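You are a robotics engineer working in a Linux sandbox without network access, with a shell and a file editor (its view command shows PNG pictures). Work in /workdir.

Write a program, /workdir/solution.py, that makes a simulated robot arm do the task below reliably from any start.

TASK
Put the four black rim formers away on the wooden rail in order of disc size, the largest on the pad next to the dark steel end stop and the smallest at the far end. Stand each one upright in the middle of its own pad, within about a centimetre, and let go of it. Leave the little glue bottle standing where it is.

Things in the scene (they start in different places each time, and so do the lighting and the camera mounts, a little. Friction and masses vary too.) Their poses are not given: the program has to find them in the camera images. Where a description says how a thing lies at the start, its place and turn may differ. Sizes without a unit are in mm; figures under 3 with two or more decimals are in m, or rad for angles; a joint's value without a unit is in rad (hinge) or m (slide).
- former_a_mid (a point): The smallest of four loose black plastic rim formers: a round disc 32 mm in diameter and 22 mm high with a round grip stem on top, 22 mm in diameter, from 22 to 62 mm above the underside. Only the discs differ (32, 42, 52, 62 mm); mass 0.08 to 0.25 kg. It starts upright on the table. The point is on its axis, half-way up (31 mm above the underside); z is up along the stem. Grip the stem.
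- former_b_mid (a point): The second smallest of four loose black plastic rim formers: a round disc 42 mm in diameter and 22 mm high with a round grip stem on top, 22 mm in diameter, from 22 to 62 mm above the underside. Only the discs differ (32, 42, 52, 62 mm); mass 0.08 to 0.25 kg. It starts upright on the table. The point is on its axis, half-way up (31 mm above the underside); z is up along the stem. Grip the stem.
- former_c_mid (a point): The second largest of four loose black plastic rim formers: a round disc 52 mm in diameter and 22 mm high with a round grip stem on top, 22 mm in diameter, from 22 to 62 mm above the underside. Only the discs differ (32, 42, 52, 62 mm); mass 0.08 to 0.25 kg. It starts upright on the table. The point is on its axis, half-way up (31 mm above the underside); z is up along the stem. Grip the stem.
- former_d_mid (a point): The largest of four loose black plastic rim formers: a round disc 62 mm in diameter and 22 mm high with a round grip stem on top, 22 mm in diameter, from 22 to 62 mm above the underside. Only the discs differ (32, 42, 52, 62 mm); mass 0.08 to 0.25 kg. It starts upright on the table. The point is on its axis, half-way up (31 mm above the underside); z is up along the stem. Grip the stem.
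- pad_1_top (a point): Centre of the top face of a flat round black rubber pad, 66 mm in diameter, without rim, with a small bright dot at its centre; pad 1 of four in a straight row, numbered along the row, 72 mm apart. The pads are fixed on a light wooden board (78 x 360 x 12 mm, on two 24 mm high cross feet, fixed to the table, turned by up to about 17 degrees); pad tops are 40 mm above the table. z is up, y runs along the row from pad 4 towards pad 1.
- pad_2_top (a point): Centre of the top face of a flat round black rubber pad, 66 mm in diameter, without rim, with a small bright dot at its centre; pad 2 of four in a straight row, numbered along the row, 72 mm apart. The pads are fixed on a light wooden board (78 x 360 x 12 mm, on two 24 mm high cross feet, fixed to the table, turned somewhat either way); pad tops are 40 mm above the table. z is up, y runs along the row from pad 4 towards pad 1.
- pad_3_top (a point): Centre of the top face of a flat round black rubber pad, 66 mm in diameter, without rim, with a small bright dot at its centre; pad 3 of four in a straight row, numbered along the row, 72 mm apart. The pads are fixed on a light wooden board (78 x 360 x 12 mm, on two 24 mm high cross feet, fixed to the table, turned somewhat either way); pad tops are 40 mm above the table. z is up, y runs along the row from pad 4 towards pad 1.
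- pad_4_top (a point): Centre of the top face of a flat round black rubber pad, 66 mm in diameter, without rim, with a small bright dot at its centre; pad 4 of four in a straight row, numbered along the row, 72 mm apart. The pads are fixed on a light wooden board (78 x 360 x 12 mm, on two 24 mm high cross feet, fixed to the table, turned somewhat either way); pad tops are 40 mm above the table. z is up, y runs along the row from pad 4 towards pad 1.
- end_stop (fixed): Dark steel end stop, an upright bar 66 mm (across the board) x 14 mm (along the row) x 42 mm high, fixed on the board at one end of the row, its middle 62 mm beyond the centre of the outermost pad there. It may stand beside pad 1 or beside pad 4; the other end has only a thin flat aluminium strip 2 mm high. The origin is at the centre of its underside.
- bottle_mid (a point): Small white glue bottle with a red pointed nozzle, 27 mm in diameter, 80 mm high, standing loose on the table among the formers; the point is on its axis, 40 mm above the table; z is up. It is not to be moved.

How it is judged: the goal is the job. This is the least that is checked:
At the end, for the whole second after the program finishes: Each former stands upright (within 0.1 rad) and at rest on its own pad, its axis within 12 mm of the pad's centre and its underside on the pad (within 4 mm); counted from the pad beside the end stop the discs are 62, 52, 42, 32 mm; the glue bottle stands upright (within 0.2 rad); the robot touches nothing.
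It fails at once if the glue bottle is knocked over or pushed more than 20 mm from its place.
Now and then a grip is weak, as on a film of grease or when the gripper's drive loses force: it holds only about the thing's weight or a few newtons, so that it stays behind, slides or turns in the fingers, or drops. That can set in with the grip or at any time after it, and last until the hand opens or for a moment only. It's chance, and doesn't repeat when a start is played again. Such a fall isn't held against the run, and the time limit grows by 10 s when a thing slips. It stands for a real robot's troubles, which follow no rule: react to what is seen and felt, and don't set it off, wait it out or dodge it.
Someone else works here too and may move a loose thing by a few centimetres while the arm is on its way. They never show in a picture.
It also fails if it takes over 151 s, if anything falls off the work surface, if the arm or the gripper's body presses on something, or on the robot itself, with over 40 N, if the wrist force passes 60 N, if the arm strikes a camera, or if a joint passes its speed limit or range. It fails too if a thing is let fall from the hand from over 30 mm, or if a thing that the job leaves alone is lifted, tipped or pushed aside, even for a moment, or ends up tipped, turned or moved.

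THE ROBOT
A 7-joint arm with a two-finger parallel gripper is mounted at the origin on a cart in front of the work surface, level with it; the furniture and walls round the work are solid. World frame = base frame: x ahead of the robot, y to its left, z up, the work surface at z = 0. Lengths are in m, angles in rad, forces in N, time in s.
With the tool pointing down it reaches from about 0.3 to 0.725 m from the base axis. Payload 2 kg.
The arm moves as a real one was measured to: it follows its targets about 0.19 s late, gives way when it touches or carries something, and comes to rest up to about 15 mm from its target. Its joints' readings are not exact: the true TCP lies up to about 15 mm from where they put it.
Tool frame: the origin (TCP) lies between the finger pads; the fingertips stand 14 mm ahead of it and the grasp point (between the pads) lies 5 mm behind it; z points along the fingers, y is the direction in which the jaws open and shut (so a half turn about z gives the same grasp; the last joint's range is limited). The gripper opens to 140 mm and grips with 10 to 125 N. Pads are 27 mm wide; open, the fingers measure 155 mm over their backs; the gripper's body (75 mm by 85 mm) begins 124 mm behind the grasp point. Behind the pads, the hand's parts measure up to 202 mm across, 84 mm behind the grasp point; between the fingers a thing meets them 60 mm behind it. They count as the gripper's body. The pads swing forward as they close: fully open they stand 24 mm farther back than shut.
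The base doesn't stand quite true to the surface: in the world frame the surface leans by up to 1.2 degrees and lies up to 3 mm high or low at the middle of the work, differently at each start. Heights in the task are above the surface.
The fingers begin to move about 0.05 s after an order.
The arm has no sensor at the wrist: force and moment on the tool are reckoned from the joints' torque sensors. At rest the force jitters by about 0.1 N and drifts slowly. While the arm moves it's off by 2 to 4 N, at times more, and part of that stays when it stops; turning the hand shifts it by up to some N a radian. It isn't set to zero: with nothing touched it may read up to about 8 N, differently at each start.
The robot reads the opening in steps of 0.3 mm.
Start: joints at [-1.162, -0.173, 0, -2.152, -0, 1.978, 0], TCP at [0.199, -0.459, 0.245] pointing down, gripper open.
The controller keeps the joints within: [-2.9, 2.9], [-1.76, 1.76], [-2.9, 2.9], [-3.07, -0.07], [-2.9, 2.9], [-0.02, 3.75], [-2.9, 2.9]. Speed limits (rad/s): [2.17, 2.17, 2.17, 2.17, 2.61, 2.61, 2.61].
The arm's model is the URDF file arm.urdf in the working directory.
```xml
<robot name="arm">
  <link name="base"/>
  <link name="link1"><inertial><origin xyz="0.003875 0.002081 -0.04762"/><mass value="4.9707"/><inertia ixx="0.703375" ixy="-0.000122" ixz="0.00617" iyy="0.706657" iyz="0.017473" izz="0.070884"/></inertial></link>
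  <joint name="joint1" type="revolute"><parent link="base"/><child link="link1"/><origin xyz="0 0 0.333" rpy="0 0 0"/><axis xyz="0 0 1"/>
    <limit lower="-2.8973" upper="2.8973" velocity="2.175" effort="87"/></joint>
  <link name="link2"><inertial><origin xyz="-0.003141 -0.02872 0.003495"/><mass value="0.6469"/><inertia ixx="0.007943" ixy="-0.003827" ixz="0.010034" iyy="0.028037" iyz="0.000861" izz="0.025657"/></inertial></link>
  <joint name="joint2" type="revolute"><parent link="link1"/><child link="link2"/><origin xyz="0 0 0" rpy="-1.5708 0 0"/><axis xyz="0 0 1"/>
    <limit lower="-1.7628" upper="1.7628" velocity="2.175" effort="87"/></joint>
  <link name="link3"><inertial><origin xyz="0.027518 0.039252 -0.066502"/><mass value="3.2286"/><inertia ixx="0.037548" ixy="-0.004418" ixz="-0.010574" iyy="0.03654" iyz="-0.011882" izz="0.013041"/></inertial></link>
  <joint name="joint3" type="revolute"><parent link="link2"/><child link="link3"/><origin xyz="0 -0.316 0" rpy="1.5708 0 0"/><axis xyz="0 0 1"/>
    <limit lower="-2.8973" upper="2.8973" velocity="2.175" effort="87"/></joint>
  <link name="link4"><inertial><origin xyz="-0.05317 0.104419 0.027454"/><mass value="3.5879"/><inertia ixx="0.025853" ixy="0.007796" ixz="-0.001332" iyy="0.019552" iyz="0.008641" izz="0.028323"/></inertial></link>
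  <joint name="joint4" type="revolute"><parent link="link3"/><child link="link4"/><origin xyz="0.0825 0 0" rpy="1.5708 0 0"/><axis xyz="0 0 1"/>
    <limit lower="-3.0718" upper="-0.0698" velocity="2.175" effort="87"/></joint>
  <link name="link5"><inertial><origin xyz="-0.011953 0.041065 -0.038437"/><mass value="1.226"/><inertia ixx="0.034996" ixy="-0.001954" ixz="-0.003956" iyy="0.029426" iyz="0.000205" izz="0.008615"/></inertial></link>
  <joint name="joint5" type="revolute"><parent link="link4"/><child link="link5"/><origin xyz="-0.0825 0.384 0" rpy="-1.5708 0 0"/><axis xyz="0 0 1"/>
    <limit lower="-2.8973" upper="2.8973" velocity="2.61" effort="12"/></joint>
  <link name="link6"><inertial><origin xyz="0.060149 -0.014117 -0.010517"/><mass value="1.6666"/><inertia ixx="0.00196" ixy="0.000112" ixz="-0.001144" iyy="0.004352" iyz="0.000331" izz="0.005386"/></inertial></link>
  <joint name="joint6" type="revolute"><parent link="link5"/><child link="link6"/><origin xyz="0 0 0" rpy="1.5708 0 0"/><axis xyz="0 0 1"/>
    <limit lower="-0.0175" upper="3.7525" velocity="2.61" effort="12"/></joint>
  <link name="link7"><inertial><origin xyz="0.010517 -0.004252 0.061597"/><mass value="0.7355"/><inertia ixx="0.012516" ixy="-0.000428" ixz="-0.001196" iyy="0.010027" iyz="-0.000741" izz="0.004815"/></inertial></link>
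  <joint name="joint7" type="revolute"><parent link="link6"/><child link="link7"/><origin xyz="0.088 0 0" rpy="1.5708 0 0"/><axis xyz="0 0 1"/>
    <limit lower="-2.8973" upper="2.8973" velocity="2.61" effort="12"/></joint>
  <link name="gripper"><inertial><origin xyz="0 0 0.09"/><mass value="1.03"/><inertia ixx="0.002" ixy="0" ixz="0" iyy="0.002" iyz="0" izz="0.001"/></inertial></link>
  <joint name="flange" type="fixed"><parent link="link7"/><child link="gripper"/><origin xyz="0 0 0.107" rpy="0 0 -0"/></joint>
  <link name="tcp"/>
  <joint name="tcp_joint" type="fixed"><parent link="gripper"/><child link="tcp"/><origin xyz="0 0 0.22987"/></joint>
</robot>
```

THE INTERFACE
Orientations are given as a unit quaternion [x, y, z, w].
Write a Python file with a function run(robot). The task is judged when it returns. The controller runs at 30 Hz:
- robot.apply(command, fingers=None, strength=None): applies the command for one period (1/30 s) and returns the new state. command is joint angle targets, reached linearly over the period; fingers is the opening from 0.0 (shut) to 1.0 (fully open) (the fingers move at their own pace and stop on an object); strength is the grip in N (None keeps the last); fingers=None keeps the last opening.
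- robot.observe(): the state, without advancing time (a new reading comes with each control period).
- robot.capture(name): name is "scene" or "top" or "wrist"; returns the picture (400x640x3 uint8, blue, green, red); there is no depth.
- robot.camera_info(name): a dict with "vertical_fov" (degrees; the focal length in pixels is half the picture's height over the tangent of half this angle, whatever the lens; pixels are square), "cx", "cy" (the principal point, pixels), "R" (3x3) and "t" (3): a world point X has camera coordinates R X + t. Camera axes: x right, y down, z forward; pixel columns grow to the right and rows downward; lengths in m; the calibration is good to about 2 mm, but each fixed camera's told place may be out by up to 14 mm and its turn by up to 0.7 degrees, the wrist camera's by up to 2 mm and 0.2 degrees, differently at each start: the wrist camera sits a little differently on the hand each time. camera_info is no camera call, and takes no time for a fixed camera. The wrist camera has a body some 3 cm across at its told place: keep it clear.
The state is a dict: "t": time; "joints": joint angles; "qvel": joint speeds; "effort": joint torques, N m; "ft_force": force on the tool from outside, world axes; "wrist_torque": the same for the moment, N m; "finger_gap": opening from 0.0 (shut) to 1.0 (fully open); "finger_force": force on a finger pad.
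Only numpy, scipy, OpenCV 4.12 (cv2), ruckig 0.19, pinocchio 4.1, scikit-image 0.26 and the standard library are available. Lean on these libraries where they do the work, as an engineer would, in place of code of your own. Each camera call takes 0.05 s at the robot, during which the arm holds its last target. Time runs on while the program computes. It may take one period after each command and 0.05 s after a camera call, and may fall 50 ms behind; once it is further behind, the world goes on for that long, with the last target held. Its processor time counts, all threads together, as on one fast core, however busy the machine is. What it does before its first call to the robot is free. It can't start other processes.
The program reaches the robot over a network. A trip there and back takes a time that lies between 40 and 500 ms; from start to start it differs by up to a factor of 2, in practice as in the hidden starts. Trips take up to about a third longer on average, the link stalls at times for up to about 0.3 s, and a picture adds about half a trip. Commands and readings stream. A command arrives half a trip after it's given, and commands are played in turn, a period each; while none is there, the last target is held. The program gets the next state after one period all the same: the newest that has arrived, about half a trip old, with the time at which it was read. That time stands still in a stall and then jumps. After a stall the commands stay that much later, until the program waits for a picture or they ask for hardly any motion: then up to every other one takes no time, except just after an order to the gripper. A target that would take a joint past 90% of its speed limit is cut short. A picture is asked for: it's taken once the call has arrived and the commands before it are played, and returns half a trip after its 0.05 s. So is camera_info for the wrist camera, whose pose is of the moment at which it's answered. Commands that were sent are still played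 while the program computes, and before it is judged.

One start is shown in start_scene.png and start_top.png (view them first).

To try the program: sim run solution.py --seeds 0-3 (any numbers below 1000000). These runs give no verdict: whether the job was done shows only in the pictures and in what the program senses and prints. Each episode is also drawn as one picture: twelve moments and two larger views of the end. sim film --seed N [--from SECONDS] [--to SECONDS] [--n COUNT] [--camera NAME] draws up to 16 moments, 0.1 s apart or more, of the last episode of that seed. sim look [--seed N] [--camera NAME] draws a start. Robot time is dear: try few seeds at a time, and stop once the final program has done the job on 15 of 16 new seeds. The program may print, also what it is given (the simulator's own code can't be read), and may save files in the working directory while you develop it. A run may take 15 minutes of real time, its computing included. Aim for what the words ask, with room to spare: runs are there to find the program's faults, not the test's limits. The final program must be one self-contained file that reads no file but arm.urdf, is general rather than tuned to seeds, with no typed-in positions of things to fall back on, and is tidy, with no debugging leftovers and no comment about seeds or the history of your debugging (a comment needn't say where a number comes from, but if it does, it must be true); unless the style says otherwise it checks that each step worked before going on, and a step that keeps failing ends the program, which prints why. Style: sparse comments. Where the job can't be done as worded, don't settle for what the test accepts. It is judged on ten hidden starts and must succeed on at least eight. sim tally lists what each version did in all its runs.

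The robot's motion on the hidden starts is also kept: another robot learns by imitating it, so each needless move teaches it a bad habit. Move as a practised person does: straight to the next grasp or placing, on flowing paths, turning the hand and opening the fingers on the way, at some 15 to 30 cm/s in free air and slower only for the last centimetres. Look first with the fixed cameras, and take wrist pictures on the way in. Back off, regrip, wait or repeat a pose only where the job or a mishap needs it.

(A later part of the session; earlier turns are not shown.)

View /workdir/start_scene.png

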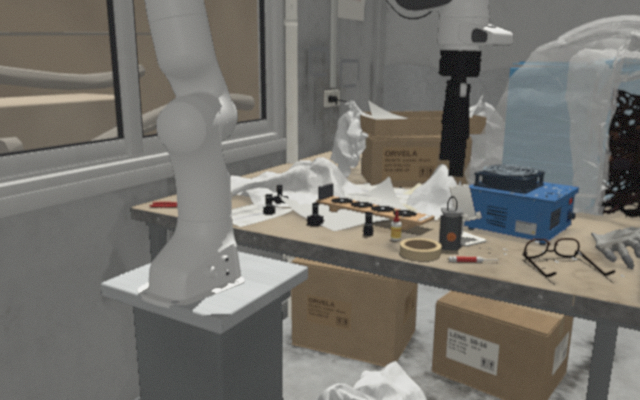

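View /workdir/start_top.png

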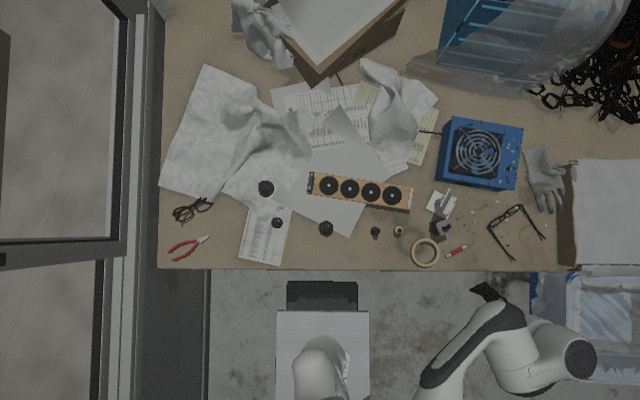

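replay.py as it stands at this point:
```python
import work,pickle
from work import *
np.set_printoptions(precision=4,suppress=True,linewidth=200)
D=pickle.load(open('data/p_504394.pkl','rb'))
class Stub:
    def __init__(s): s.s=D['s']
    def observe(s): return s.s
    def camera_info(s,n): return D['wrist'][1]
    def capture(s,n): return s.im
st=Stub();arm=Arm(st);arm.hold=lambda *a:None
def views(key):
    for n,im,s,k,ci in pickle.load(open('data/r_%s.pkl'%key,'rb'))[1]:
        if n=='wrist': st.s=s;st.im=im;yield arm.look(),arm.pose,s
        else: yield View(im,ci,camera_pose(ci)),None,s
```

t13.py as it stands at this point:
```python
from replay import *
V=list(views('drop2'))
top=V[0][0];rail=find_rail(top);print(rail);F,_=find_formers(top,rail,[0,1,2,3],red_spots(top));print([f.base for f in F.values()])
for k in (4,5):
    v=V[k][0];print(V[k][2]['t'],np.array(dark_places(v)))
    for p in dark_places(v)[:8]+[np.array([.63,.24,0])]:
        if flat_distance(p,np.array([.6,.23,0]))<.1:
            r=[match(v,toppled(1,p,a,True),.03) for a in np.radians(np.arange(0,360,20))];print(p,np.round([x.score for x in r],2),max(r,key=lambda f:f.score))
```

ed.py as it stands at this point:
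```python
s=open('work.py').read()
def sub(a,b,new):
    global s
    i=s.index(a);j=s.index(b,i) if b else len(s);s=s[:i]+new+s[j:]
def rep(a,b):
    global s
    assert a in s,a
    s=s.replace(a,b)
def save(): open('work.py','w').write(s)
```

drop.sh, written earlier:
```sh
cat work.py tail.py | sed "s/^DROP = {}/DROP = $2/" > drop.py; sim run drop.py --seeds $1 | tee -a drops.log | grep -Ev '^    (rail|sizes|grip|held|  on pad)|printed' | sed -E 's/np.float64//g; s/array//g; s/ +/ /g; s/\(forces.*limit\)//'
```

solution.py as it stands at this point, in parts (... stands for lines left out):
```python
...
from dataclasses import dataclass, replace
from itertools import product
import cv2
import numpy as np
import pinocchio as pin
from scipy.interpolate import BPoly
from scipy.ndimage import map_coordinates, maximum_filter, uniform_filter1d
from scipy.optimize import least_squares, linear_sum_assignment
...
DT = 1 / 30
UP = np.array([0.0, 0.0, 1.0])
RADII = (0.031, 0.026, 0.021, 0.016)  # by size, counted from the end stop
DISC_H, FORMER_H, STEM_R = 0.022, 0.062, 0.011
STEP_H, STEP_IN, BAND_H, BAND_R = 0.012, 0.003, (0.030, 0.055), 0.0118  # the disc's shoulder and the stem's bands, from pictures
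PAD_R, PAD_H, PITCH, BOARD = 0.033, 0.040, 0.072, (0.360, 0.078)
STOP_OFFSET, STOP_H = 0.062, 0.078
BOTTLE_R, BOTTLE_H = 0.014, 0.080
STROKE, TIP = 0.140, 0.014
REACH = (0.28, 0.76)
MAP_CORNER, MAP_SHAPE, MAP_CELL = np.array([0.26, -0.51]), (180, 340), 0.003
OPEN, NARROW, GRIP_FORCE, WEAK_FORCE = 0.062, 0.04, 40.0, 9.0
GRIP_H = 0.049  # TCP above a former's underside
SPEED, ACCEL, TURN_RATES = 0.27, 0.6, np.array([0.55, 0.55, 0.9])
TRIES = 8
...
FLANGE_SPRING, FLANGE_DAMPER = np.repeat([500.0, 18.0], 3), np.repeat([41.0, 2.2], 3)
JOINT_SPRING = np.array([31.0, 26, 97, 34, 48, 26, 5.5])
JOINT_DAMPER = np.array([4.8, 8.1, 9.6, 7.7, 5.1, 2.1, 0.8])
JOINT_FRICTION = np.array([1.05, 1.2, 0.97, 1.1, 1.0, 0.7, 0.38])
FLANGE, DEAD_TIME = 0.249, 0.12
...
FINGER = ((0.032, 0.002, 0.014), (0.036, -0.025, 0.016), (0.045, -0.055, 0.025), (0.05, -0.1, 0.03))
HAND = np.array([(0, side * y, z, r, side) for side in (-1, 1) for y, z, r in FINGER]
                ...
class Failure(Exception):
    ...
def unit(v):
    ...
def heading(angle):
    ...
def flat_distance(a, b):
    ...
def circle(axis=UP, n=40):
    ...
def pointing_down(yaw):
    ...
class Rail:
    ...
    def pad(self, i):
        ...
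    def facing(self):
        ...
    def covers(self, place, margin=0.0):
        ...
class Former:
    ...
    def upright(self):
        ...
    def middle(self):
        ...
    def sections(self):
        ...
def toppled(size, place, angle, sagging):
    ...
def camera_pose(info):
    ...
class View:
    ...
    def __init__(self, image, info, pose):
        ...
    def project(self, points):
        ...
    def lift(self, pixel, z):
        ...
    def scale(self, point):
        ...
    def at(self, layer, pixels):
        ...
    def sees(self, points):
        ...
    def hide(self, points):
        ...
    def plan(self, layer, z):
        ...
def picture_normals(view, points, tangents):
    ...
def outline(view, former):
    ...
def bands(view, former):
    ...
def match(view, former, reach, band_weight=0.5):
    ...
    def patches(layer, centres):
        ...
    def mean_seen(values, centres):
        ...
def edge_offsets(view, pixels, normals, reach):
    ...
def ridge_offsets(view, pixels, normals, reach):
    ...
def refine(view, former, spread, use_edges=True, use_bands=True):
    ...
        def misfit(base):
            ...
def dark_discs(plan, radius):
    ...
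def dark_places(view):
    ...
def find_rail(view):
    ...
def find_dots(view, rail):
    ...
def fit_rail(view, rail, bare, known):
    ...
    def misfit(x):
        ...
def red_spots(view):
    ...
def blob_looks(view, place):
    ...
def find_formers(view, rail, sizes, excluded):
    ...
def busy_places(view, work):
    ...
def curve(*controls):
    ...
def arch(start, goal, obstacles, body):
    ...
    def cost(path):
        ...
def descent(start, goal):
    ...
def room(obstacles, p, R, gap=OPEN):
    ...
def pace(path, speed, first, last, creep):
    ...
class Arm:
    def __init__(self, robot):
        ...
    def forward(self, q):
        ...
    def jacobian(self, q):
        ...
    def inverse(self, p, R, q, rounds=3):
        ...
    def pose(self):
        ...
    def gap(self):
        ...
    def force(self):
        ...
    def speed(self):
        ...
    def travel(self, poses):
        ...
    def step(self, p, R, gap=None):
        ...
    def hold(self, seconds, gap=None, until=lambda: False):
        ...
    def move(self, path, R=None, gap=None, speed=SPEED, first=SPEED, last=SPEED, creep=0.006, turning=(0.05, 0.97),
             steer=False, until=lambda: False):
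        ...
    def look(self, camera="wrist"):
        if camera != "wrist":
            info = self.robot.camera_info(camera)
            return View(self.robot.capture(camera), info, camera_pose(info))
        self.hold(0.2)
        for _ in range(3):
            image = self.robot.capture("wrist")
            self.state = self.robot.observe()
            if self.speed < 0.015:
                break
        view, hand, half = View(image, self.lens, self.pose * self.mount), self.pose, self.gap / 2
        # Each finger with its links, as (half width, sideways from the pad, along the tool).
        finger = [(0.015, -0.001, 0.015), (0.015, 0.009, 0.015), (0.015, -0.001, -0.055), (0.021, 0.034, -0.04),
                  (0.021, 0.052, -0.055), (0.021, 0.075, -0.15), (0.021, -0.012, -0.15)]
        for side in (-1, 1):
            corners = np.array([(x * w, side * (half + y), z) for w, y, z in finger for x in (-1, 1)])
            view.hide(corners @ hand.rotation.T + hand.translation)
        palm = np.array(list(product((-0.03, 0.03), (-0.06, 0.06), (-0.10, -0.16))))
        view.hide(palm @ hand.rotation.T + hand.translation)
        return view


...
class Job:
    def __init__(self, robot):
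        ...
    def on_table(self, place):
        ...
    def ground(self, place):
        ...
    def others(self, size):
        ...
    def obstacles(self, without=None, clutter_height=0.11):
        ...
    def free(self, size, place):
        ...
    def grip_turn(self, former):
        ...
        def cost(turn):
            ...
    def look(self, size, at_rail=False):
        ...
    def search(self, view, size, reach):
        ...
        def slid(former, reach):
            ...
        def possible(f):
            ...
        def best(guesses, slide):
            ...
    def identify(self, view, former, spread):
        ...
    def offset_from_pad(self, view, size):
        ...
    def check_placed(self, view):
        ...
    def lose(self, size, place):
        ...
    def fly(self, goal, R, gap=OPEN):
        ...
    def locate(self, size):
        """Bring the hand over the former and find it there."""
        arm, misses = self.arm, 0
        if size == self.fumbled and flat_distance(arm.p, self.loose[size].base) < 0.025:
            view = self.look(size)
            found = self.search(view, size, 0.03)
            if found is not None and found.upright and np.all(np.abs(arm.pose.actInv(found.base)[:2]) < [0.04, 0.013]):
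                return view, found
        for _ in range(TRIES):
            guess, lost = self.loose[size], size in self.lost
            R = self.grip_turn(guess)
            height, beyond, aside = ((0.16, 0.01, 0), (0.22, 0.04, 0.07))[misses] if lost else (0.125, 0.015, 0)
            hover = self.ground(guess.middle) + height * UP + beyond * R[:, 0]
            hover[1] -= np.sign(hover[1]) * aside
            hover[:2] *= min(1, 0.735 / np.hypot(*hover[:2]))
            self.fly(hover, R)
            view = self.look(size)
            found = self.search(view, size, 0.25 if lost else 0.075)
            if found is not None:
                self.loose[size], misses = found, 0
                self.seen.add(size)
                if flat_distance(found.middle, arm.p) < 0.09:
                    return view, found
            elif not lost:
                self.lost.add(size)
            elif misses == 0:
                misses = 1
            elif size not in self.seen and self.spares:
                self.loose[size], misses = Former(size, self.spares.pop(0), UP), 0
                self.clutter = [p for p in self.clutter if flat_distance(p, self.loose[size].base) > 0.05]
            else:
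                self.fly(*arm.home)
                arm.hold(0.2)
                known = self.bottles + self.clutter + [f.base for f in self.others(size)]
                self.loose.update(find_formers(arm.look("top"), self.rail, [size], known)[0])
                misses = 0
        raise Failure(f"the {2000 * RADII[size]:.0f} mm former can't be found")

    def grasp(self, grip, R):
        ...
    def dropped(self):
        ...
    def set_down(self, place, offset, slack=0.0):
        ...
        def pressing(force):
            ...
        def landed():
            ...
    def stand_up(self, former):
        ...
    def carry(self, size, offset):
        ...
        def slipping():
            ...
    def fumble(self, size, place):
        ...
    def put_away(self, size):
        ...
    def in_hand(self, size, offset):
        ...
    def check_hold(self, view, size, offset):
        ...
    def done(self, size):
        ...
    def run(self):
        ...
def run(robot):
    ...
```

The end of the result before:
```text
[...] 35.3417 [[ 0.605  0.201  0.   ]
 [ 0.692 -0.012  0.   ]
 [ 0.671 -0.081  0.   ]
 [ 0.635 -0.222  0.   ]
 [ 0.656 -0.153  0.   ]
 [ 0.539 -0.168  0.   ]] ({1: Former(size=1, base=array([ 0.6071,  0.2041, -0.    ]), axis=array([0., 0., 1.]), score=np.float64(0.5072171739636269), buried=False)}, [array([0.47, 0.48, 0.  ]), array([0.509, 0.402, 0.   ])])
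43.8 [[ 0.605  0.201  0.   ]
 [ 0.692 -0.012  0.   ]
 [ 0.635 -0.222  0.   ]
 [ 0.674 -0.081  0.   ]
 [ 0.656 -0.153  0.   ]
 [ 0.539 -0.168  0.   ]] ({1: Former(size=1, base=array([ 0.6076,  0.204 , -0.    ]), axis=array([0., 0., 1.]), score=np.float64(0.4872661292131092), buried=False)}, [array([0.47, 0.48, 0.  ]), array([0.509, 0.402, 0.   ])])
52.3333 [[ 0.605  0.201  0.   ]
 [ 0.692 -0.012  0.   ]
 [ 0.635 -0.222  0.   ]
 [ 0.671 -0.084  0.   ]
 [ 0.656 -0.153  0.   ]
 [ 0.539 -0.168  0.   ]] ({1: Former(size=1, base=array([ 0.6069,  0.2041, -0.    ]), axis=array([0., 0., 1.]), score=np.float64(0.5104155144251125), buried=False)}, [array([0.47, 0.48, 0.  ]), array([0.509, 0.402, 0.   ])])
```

```bash
cd /workdir && cat > t13.py <<'E'
from replay import *
V=list(views('drop2'));o=[]
for k in (4,5):
    v=V[k][0];f=toppled(1,np.array([.645,.215,0]),.1,True)
    im=(255*(v.image/255)**.6).astype(np.uint8);im[v.clear==0,2]=160
    im=cv2.resize(im,None,fx=4,fy=4)
    for p in v.project(f.base+outline(v,f)[0]): cv2.circle(im,tuple((p*4+1.5).astype(int)),2,(0,255,0),-1)
    c=(v.project(f.middle)*4).astype(int);o.append(im[c[1]-250:c[1]+250,c[0]-300:c[0]+300])
cv2.imwrite('m.png',np.hstack(o))
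E
python t13.py
```

View /workdir/m.png

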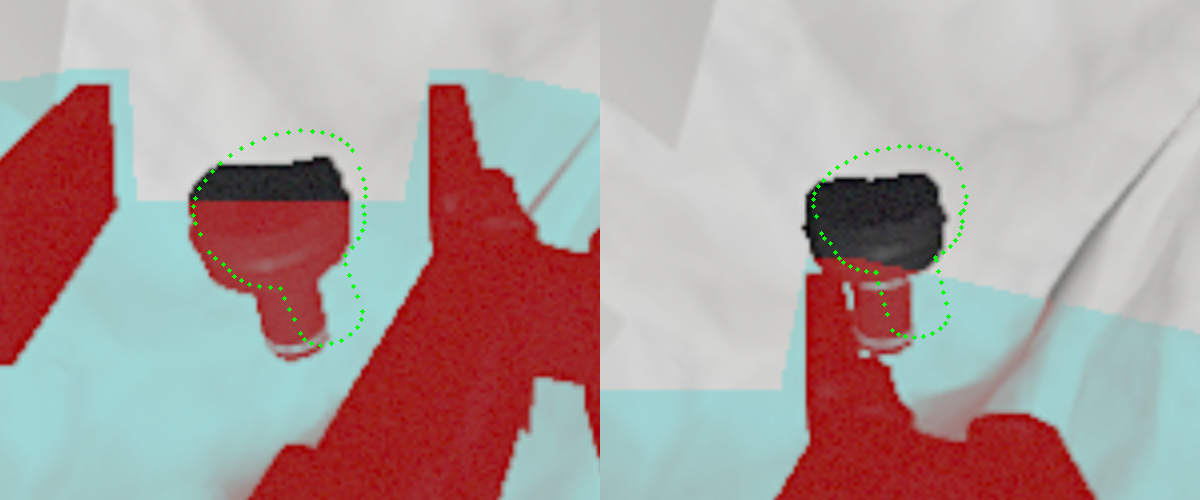

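```bash
cd /workdir && cat > t15.py <<'E'
from replay import *
import glob
o=[]
for key,ks in (('drop2',(4,2)),('479237',(1,3)),('drop1',(1,2))):
  V=list(views(key))
  for k in ks:
    v=V[k][0];im=(255*(v.image/255)**.6).astype(np.uint8)
    cv2.drawContours(im,cv2.findContours((v.clear==0).astype(np.uint8),cv2.RETR_LIST,cv2.CHAIN_APPROX_NONE)[0],-1,(0,0,255),1)
    o.append(im[150:])
cv2.imwrite('m.png',cv2.resize(np.vstack([np.hstack(o[i:i+2]) for i in (0,2,4)]),None,fx=1.4,fy=1.4))
print(arm.mount)
E
python - <<'E'
from ed import *
sub('        finger = [(0.015','        for side in (-1, 1):','''        tip = [(0.015, -0.001, 0.015), (0.015, 0.009, 0.015), (0.015, -0.001, -0.055), (0.015, 0.012, -0.055)]
        links = [(0.019, -0.001, -0.05), (0.019, 0.034, -0.04), (0.021, 0.052, -0.055), (0.021, 0.075, -0.15),
                 (0.021, -0.012, -0.15)]
''')
rep('''        for side in (-1, 1):
            corners = np.array([(x * w, side * (half + y), z) for w, y, z in finger for x in (-1, 1)])''','''        for side, part in product((-1, 1), (tip, links)):
            corners = np.array([(x * w, side * (half + y), z) for w, y, z in part for x in (-1, 1)])''')
rep("(-0.03, 0.03), (-0.06, 0.06), (-0.10, -0.16)","(-0.03, 0.03), (-0.06, 0.06), (-0.135, -0.16)")
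save()
E
python t15.py
```

View /workdir/m.png

```text
  R =
 0.000399019     0.977343     0.211661
          -1  0.000409101 -3.83871e-06
-9.03425e-05    -0.211661     0.977343
  p = -0.0705683 -0.0240936  -0.209402
```

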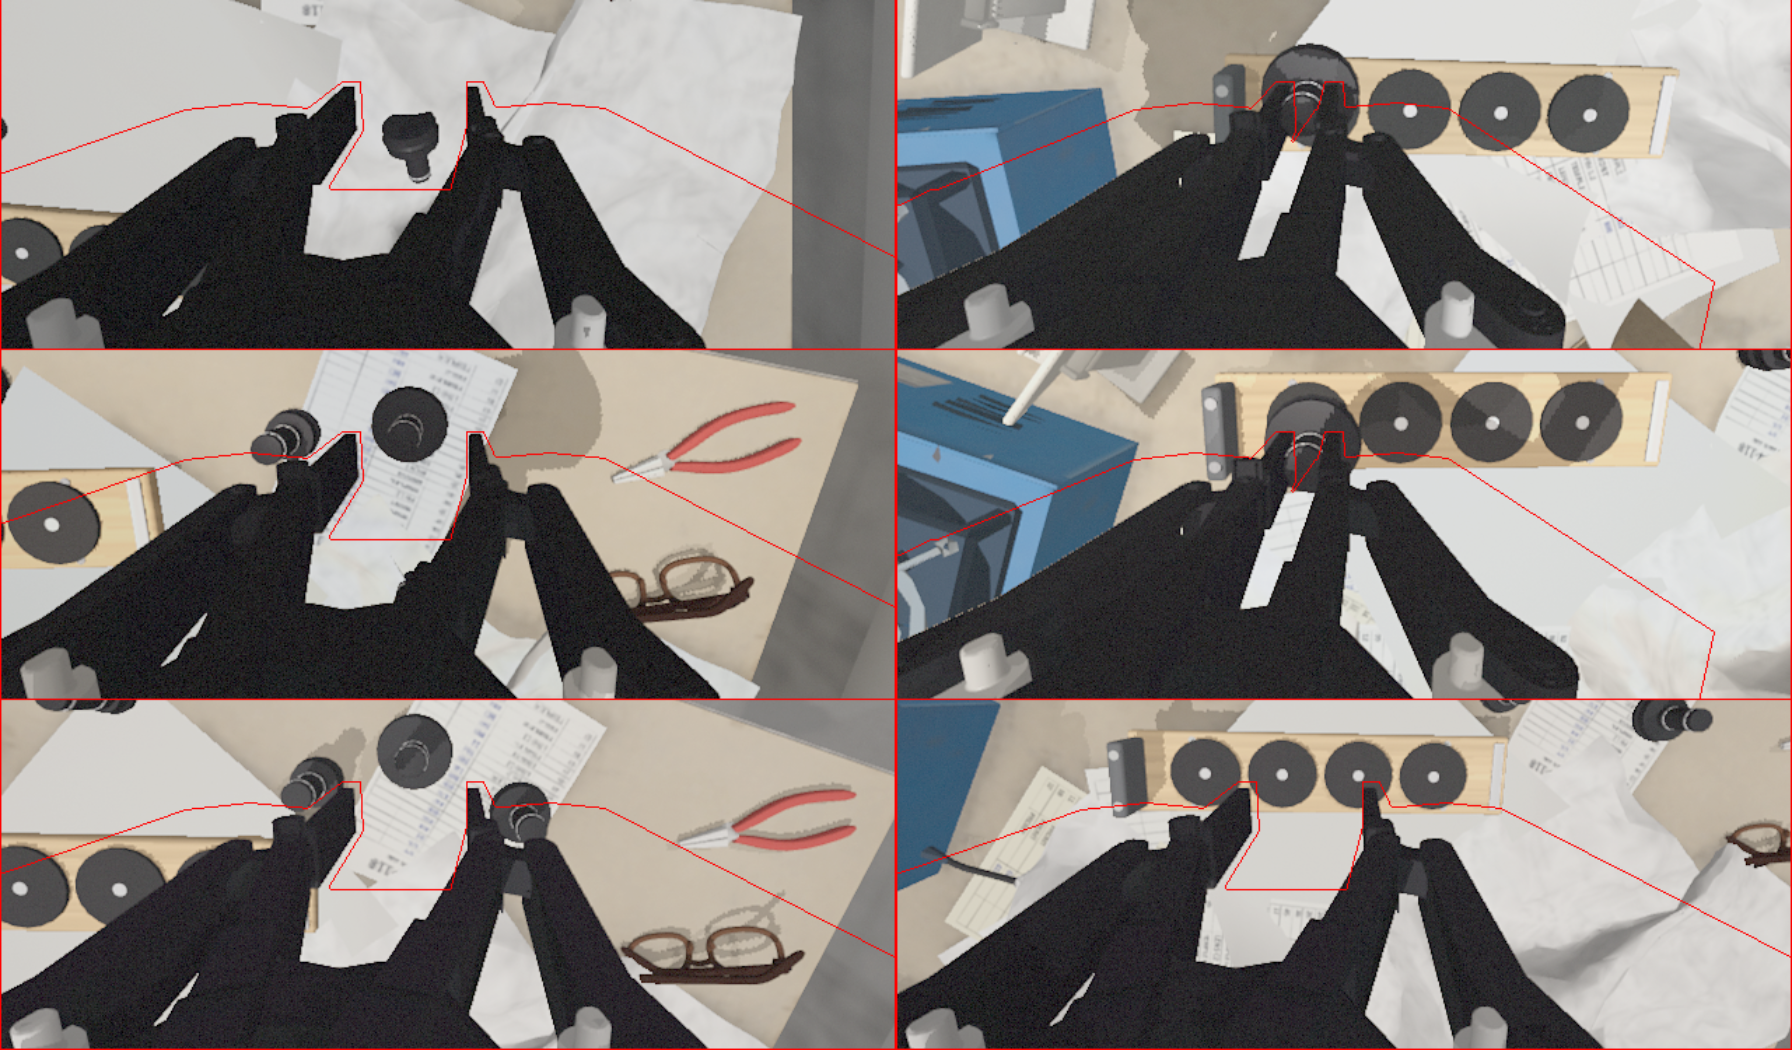

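```bash
cd /workdir && python - <<'E'
from ed import *
sub('        links = [(0.019','        for side, part','''        links = [(0.018, -0.001, -0.055), (0.019, 0.018, -0.04), (0.016, 0.036, -0.058), (0.016, 0.055, -0.14),
                 (0.021, -0.016, -0.15)]
''')
rep("(-0.03, 0.03), (-0.06, 0.06), (-0.135, -0.16)","(-0.024, 0.03), (-0.06, 0.06), (-0.14, -0.16)")
save()
E
python t15.py
```

View /workdir/m.png

```text
  R =
 0.000399019     0.977343     0.211661
          -1  0.000409101 -3.83871e-06
-9.03425e-05    -0.211661     0.977343
  p = -0.0705683 -0.0240936  -0.209402
```

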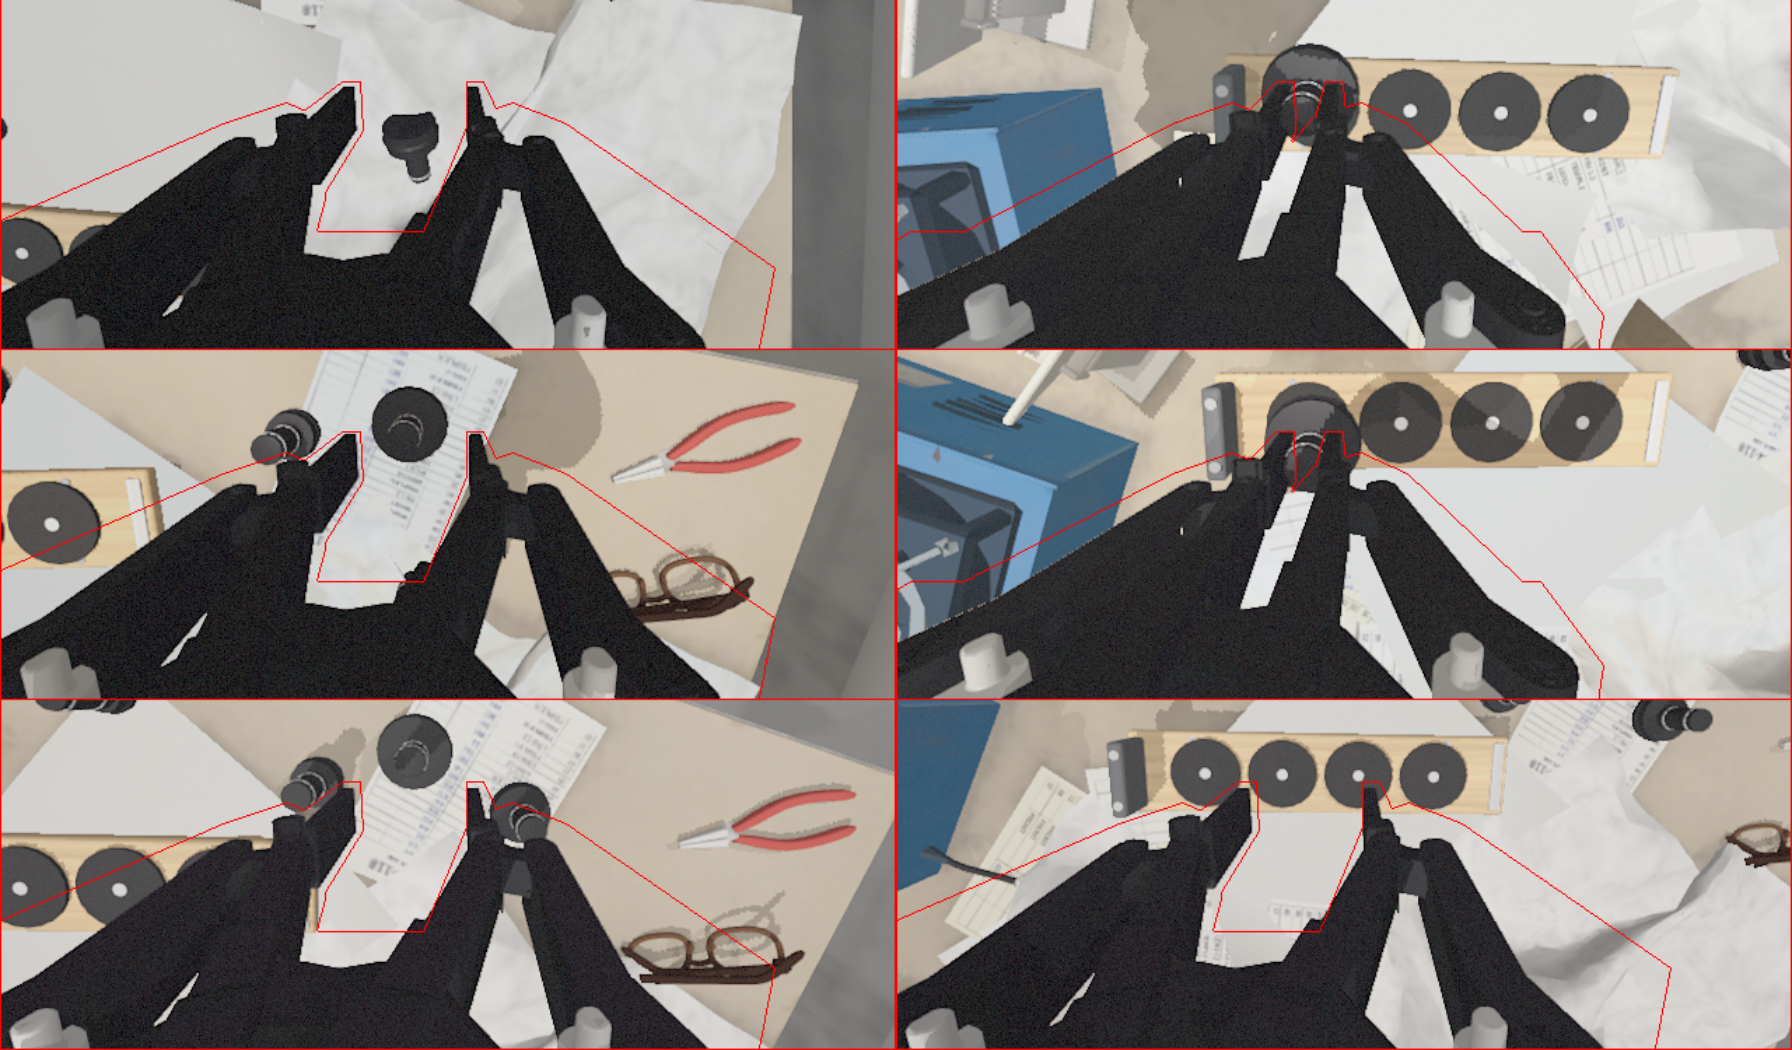

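```bash
cd /workdir && python - <<'E'
from ed import *
rep("(0.021, -0.016, -0.15)","(0.021, -0.019, -0.15)")
rep("((0.16, 0.01, 0), (0.22, 0.04, 0.07))","((0.16, 0.03, 0), (0.22, 0.07, 0.07))")
save()
E
bash drop.sh 40 '{1:0.4,3:0.4}'
```

```text
seed 40: ran (75.31 s, 2.88 s of it while the program computed)
 peaks : {'wrist_N': 8.78, 'joint_speed': 0.62}
 found 4.4 0 [ 0.4481 0.1603 -0. ] (([ 0.4807, 0.1693, -0. ]), 0.96, False, (1.0))
 down True [0.0603 3.0683 2.1311] [-0.0051 0.0006 -3.6599] [ 0.4019 -2.0755 0. ] [-0.4532 -0.979 6.1472]
 found 14.7 1 [ 0.5244 0.2814 -0. ] (([0.5564, 0.2983, 0.0006]), 0.73, True, (1.0))
 INJECT 1 17.575 [0.5757 0.2294 0.1646]
 The grip has gone weak: setting the former down to take it anew.
 down True [ -3.6602 23.612 124.7358] [ 0.7374 -0.2089 130.9865] [0.0326 0.0278 0. ] [ 1.8876 -3.2477 -1.5658]
 The former has slipped out of the hand.
 lying Former(size=1, base=([0.6411, 0.1599, 0.0261]), axis=([-0.9781, -0.2079, 0. ]), score=0.015534604899585247, buried=False) Former(size=1, base=([0.5853, 0.1498, 0.0001]), axis=([0., 0., 1.]), score=-0.36784711480140686, buried=True)
 here None
 lying Former(size=1, base=([0.5916, 0.0862, 0.032 ]), axis=([-0.6265, -0.6958, -0.3511]), score=0.8844974040985107, buried=False) Former(size=1, base=([ 0.5891, 0.0757, -0.0001]), axis=([0., 0., 1.]), score=0.5940884351730347, buried=False)
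 found 20.4 1 [0.5968 0.1592 0.0001] (([0.5916, 0.0862, 0.032 ]), 0.88, False, (-0.35112344158839165))
 lying Former(size=1, base=([0.593 , 0.0831, 0.0319]), axis=([-0.6735, -0.6504, -0.3511]), score=0.8726904392242432, buried=False) Former(size=1, base=([ 0.5575, 0.0546, -0.0002]), axis=([0., 0., 1.]), score=0.5223985910415649, buried=True)
 found 22.6 1 [0.5916 0.0862 0.032 ] (([0.593 , 0.0831, 0.0319]), 0.87, False, (-0.35112344158839165))
 found 24.9 2 [0.4695 0.0649 0.0001] (([0.4698, 0.0659, 0.0001]), 0.95, False, (1.0))
 down True [ 0.7886 -0.1244 -3.4128] [ -0.0001 -0.0002 -13.9222] [0.6366 1.5367 0. ] [-0.0423 -1.1422 6.6452]
 found 33.6 3 [ 0.5665 -0.1704 -0.0004] (([ 0.5678, -0.1697, 0.0014]), 0.94, False, (1.0))
 INJECT 3 36.025 [ 0.572 -0.167 0.1112]
 The former has slipped out of the hand.
 found 39.0 3 [ 0.5865 -0.1559 0.0014] (([ 0.5704, -0.1751, 0.0015]), 0.91, False, (1.0))
 down True [ 0.2978 1.9194 -3.1198] [-0.0001 -0.0003 -9.5946] [ 0.4747 -1.5804 0. ] [-4.1179 0.673 4.0294]
 lying Former(size=1, base=([0.593 , 0.0839, 0.0334]), axis=([-0.6735, -0.6504, -0.3511]), score=0.8516066670417786, buried=False) Former(size=1, base=([0.5908, 0.078 , 0.0014]), axis=([0., 0., 1.]), score=0.48167917132377625, buried=False)
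 found 48.0 1 [0.593 0.0831 0.0319] (([0.593 , 0.0839, 0.0334]), 0.85, False, (-0.35112344158839165))
 The former has toppled: standing it up.
 down True [0.6387 0.0733 7.0587] [0. 0. 0.641] [ 4.99 -1.427 0. ] [-0.9956 -0.957 5.7877]
 found 65.6 1 [0.5618 0.0558 0.0015] (([0.5668, 0.0435, 0.0015]), 0.98, False, (1.0))
 down True [ 0.0363 -1.3085 -1.4056] [-0.0005 -0.0003 -7.0635] [1.2254 3.2355 0. ] [-0.7487 -0.1699 3.3517]
 All four formers stand on their pads.
 yaws [-0.2 -0.2 -0.6 -0.3 -0.3 -0.3 -0.3 -0.3 -0.3 -0.3 -0.3 -0.3 -0.3 -0.3 -0.3] clearance {'hand': (0.0242, 71.9417), 'former': (0.0143, 71.4)} end 73.325
 key 268503 trip 0.0917
seed 40 drawn, picture: /workdir/pics/film_24_40.png
1 run
```

```bash
cd /workdir && bash drop.sh 41 '{1:0.075,2:0.12}' | cut -c1-200; bash drop.sh 42 '{0:0.11,3:0.03}' | cut -c1-200
```

```text
seed 41: ran (78.98 s, 4.62 s of it while the program computed)
 peaks : {'wrist_N': 15.52, 'joint_speed': 0.66}; upsets: ['former_d was moved 15 mm at 3.1 s']
 found 4.8 0 [0.4012 0.2559 0. ] (([0.4281, 0.235 , 0.0037]), 0.96, False, (1.0))
 The former has slipped out of the hand.
 found 9.1 0 [0.429 0.2319 0.0008] (([0.4306, 0.2298, 0.0018]), 0.92, False, (1.0))
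 down True [ 0.4665 2.6954 -1.8193] [-0.0003 0.0007 -7.0118] [-0.2391 -2.7566 0. ] [-1.3337 -0.9306 8.636 ]
 found 18.8 1 [ 0.4916 -0.316 0.0049] (([ 0.4923, -0.3096, 0.005 ]), 1.0, False, (1.0))
 INJECT 1 22.3583 [ 0.5332 -0.074 0.2298]
 The former has slipped out of the hand.
 lying Former(size=1, base=([ 0.4577, -0.0943, 0.0362]), axis=([ 0.5765, 0.7378, -0.3511]), score=0.8082904815673828, buried=False) Former(size=1, base=([ 0.4614, -0.0738, 0.0041]), axis=([0., 0., 1.]
 found 25.6 1 [ 0.5414 -0.0373 0.0455] (([ 0.4577, -0.0943, 0.0362]), 0.81, False, (-0.35112344158839165))
 found 28.5 2 [0.4449 0.0517 0.0029] (([0.4441, 0.0558, 0.0029]), 0.96, False, (1.0))
 INJECT 2 30.85 [0.4471 0.0552 0.1125]
 The former has slipped out of the hand.
 lying Former(size=2, base=([0.4186, 0.0221, 0.0293]), axis=([ 0.0339, -0.9696, -0.2425]), score=0.9123743772506714, buried=False) Former(size=2, base=([ 0.4198, -0.0148, 0.0039]), axis=([0., 0., 1.])
 found 33.1 2 [0.4568 0.0554 0.0029] (([0.4186, 0.0221, 0.0293]), 0.91, False, (-0.24253562503633302))
 lying Former(size=2, base=([0.4175, 0.0206, 0.0293]), axis=([ 0.1014, -0.9648, -0.2425]), score=0.8965302109718323, buried=False) Former(size=2, base=([ 0.4157, -0.0191, 0.0037]), axis=([0., 0., 1.])
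 found 35.1 2 [0.4186 0.0221 0.0293] (([0.4175, 0.0206, 0.0293]), 0.9, False, (-0.24253562503633302))
 found 36.9 3 [ 0.4622 -0.0405 0.0043] (([ 0.46 , -0.0398, 0.0045]), 0.86, False, (1.0))
 The hand met something on the way down.
 found 39.8 3 [ 0.4611 -0.0402 0.0045] (([ 0.46 , -0.0404, 0.005 ]), 0.9, False, (1.0))
 The hand met something on the way down.
 found 43.0 3 [ 0.4613 -0.0409 0.005 ] (([ 0.4606, -0.0396, 0.0053]), 0.87, False, (1.0))
 The hand met something on the way down.
 found 46.3 3 [ 0.4613 -0.0409 0.0053] (([ 0.4611, -0.0398, 0.0055]), 0.87, False, (1.0))
 The hand met something on the way down.
 found 49.6 3 [ 0.4614 -0.0409 0.0055] (([ 0.4602, -0.0408, 0.0055]), 0.9, False, (1.0))
 down True [ 0.375 1.9957 -0.3676] [-0.0004 -0.001 -6.4758] [ 0.3977 -1.423 0. ] [-0.2968 1.0625 7.0478]
 lying Former(size=1, base=([0.4134, 0.0174, 0.0367]), axis=([ 0.1626, -0.9221, -0.3511]), score=0.6864345073699951, buried=False) Former(size=1, base=([ 0.4923, -0.0375, 0.0059]), axis=([0., 0., 1.])
 found 58.3 1 [ 0.4577 -0.0943 0.0362] (([0.4134, 0.0174, 0.0367]), 0.69, False, (-0.35112344158839165))
 lying Former(size=1, base=([0.4233, 0.0198, 0.0367]), axis=([-0.0327, -0.9358, -0.3511]), score=0.7013866305351257, buried=False) Former(size=1, base=([ 0.4153, -0.0191, 0.005 ]), axis=([0., 0., 1.])
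 found 60.6 1 [0.4134 0.0174 0.0367] (([0.4233, 0.0198, 0.0367]), 0.7, False, (-0.35112344158839165))
 The former has toppled: standing it up.
 down True [-1.2738 -1.064 2.9077] [ 0. 0. -2.6918] [3.4688 1.3763 0. ] [-0.5137 2.2196 5.937 ]
 lying Former(size=1, base=([ 0.5582, -0.3008, 0.0408]), axis=([ 0.0979, 0.9312, -0.3511]), score=0.7663073539733887, buried=False) Former(size=1, base=([ 0.57 , -0.2613, 0.0086]), axis=([0., 0., 1.])
 found 76.6 1 [ 0.5629 -0.2742 0.0087] (([ 0.5582, -0.3008, 0.0408]), 0.77, False, (-0.35112344158839165))
 The former has toppled: standing it up.
 Stopped: a toppled former lies where the hand can't get at it
 yaws [ 0.2 0.2 0.2 1.5 -1.1 0.2 0.2 0.2 0.2 0.2 0.2 0.2 -0.1 0.2 -0.7 0.2 2.4] clearance {'hand': (-0.014, 63.8167), 'former': (0.0, 51.6083)} end 76.1333
 key 359025 trip 0.0917
seed 41 drawn, picture: /workdir/pics/film_25_41.png
1 run
seed 42: ran (75.39 s, 5.56 s of it while the program computed)
 peaks : {'wrist_N': 6.98, 'joint_speed': 0.63}
 found 3.3 0 [ 0.4861 -0.116 0. ] (([ 0.494 , -0.1197, 0. ]), 0.83, False, (1.0))
 INJECT 0 6.0333 [ 0.5299 -0.172 0.1609]
 The former has slipped out of the hand.
 lying Former(size=0, base=([ 0.3428, -0.2228, 0.0399]), axis=([ 0.8749, -0.186 , -0.4472]), score=0.7604125142097473, buried=False) Former(size=0, base=([ 0.3961, -0.2256, 0.0024]), axis=([0., 0., 1.
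 found 8.5 0 [ 0.5586 -0.205 0.04 ] (([ 0.3428, -0.2228, 0.0399]), 0.76, False, (-0.4472135954999579))
 lying Former(size=0, base=([ 0.3404, -0.2223, 0.04 ]), axis=([ 0.8749, -0.186 , -0.4472]), score=0.7930502891540527, buried=False) Former(size=0, base=([ 0.3814, -0.2271, 0.0025]), axis=([0., 0., 1.]
 found 10.9 0 [ 0.3428 -0.2228 0.0399] (([ 0.3404, -0.2223, 0.04 ]), 0.79, False, (-0.4472135954999579))
 found 15.0 1 [0.5247 0.3148 0. ] (([0.5384, 0.3176, 0.0018]), 0.73, False, (1.0))
 down True [-0.4228 -1.2906 -6.6505] [ 0. -0.0001 -11.6847] [1.3034 3.3229 0. ] [-1.6737 -0.4814 6.7161]
 found 29.3 2 [0.4851 0.1043 0.0026] (([0.487 , 0.1118, 0.0054]), 0.8, False, (1.0))
 down True [ 0.1289 -1.4816 -1.7801] [-0.0005 -0.0012 -4.0397] [0.919 3.2215 0. ] [-0.6961 -0.6096 5.7551]
 found 37.6 3 [ 0.4444 -0.3054 0.0019] (([ 0.4444, -0.3054, 0.0019]), 0.88, False, (1.0))
 INJECT 3 41.25 [ 0.5589 -0.0693 0.1889]
 The former has slipped out of the hand.
 lying Former(size=3, base=([ 0.5947, -0.064 , 0.0612]), axis=([-0.9976, 0.0698, 0. ]), score=0.08301972597837448, buried=False) Former(size=3, base=([ 0.5461, -0.034 , 0.0452]), axis=([0., 0., 1.]), 
 here None
 lying Former(size=3, base=([ 0.5607, -0.0206, 0.0638]), axis=([-0.1723, 0.9772, -0.124 ]), score=0.6140646934509277, buried=False) Former(size=3, base=([0.5493, 0.0294, 0.0053]), axis=([0., 0., 1.]),
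 found 45.0 3 [ 0.5668 -0.053 0.0452] None
 lying Former(size=3, base=([ 0.5611, -0.0199, 0.0612]), axis=([-0.1736, 0.9848, 0. ]), score=0.605783224105835, buried=False) Former(size=3, base=([0.5515, 0.0307, 0.0052]), axis=([0., 0., 1.]), scor
 found 46.9 3 [ 0.5668 -0.053 0.0452] None
 lying Former(size=3, base=([ 0.3623, -0.2255, 0.021 ]), axis=([ 0.9324, -0.3394, -0.124 ]), score=0.18188074231147766, buried=False) Former(size=3, base=([ 0.3811, -0.2302, 0.0024]), axis=([0., 0., 1
 found 53.3 3 [ 0.3798 -0.2292 -0. ] None
 lying Former(size=3, base=([ 0.5698, -0.1423, 0.0638]), axis=([-0.7601, 0.6378, -0.124 ]), score=0.31278547644615173, buried=False) Former(size=3, base=([ 0.3856, -0.2222, 0.0024]), axis=([0., 0., 1.
 found 55.4 3 [ 0.3798 -0.2292 -0. ] None
 lying Former(size=3, base=([ 0.3626, -0.2257, 0.021 ]), axis=([ 0.9324, -0.3394, -0.124 ]), score=0.18702304363250732, buried=False) Former(size=3, base=([ 0.3806, -0.2299, 0.0024]), axis=([0., 0., 1
 found 61.0 3 [ 0.3803 -0.2297 -0. ] None
 lying Former(size=3, base=([ 0.5941, -0.2312, 0.0638]), axis=([-0.3066, -0.9437, -0.124 ]), score=0.2876243591308594, buried=False) Former(size=3, base=([ 0.3861, -0.2227, 0.0024]), axis=([0., 0., 1.
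 found 63.0 3 [ 0.3803 -0.2297 -0. ] None
 lying Former(size=3, base=([ 0.5384, -0.2107, 0.0612]), axis=([ 0.848 , -0.5299, 0. ]), score=0.17840926349163055, buried=False) Former(size=3, base=([ 0.3808, -0.2299, 0.0023]), axis=([0., 0., 1.]),
 found 68.6 3 [ 0.379 -0.2288 -0. ] None
 lying Former(size=3, base=([ 0.592 , -0.2302, 0.0638]), axis=([-0.2401, -0.9628, -0.124 ]), score=0.29387691617012024, buried=False) Former(size=3, base=([ 0.3854, -0.2231, 0.0024]), axis=([0., 0., 1
 found 70.7 3 [ 0.379 -0.2288 -0. ] None
 Stopped: the 32 mm former can't be found
 yaws [ 0.1 0.1 -0.8 1.2 0.1 0.4 0.1 0.9 0.1 -0.5 -0.5 -1.2 0.1 0.1 -1.2 0.1 0.1 -1.2 0.1 0.1 -1.2] clearance {'hand': (0.02, 30.8083), 'former': (0.0095, 5.0667)} end 73.6
 key 75291 trip 0.0583
seed 42 drawn, picture: /workdir/pics/film_26_42.png
1 run
```

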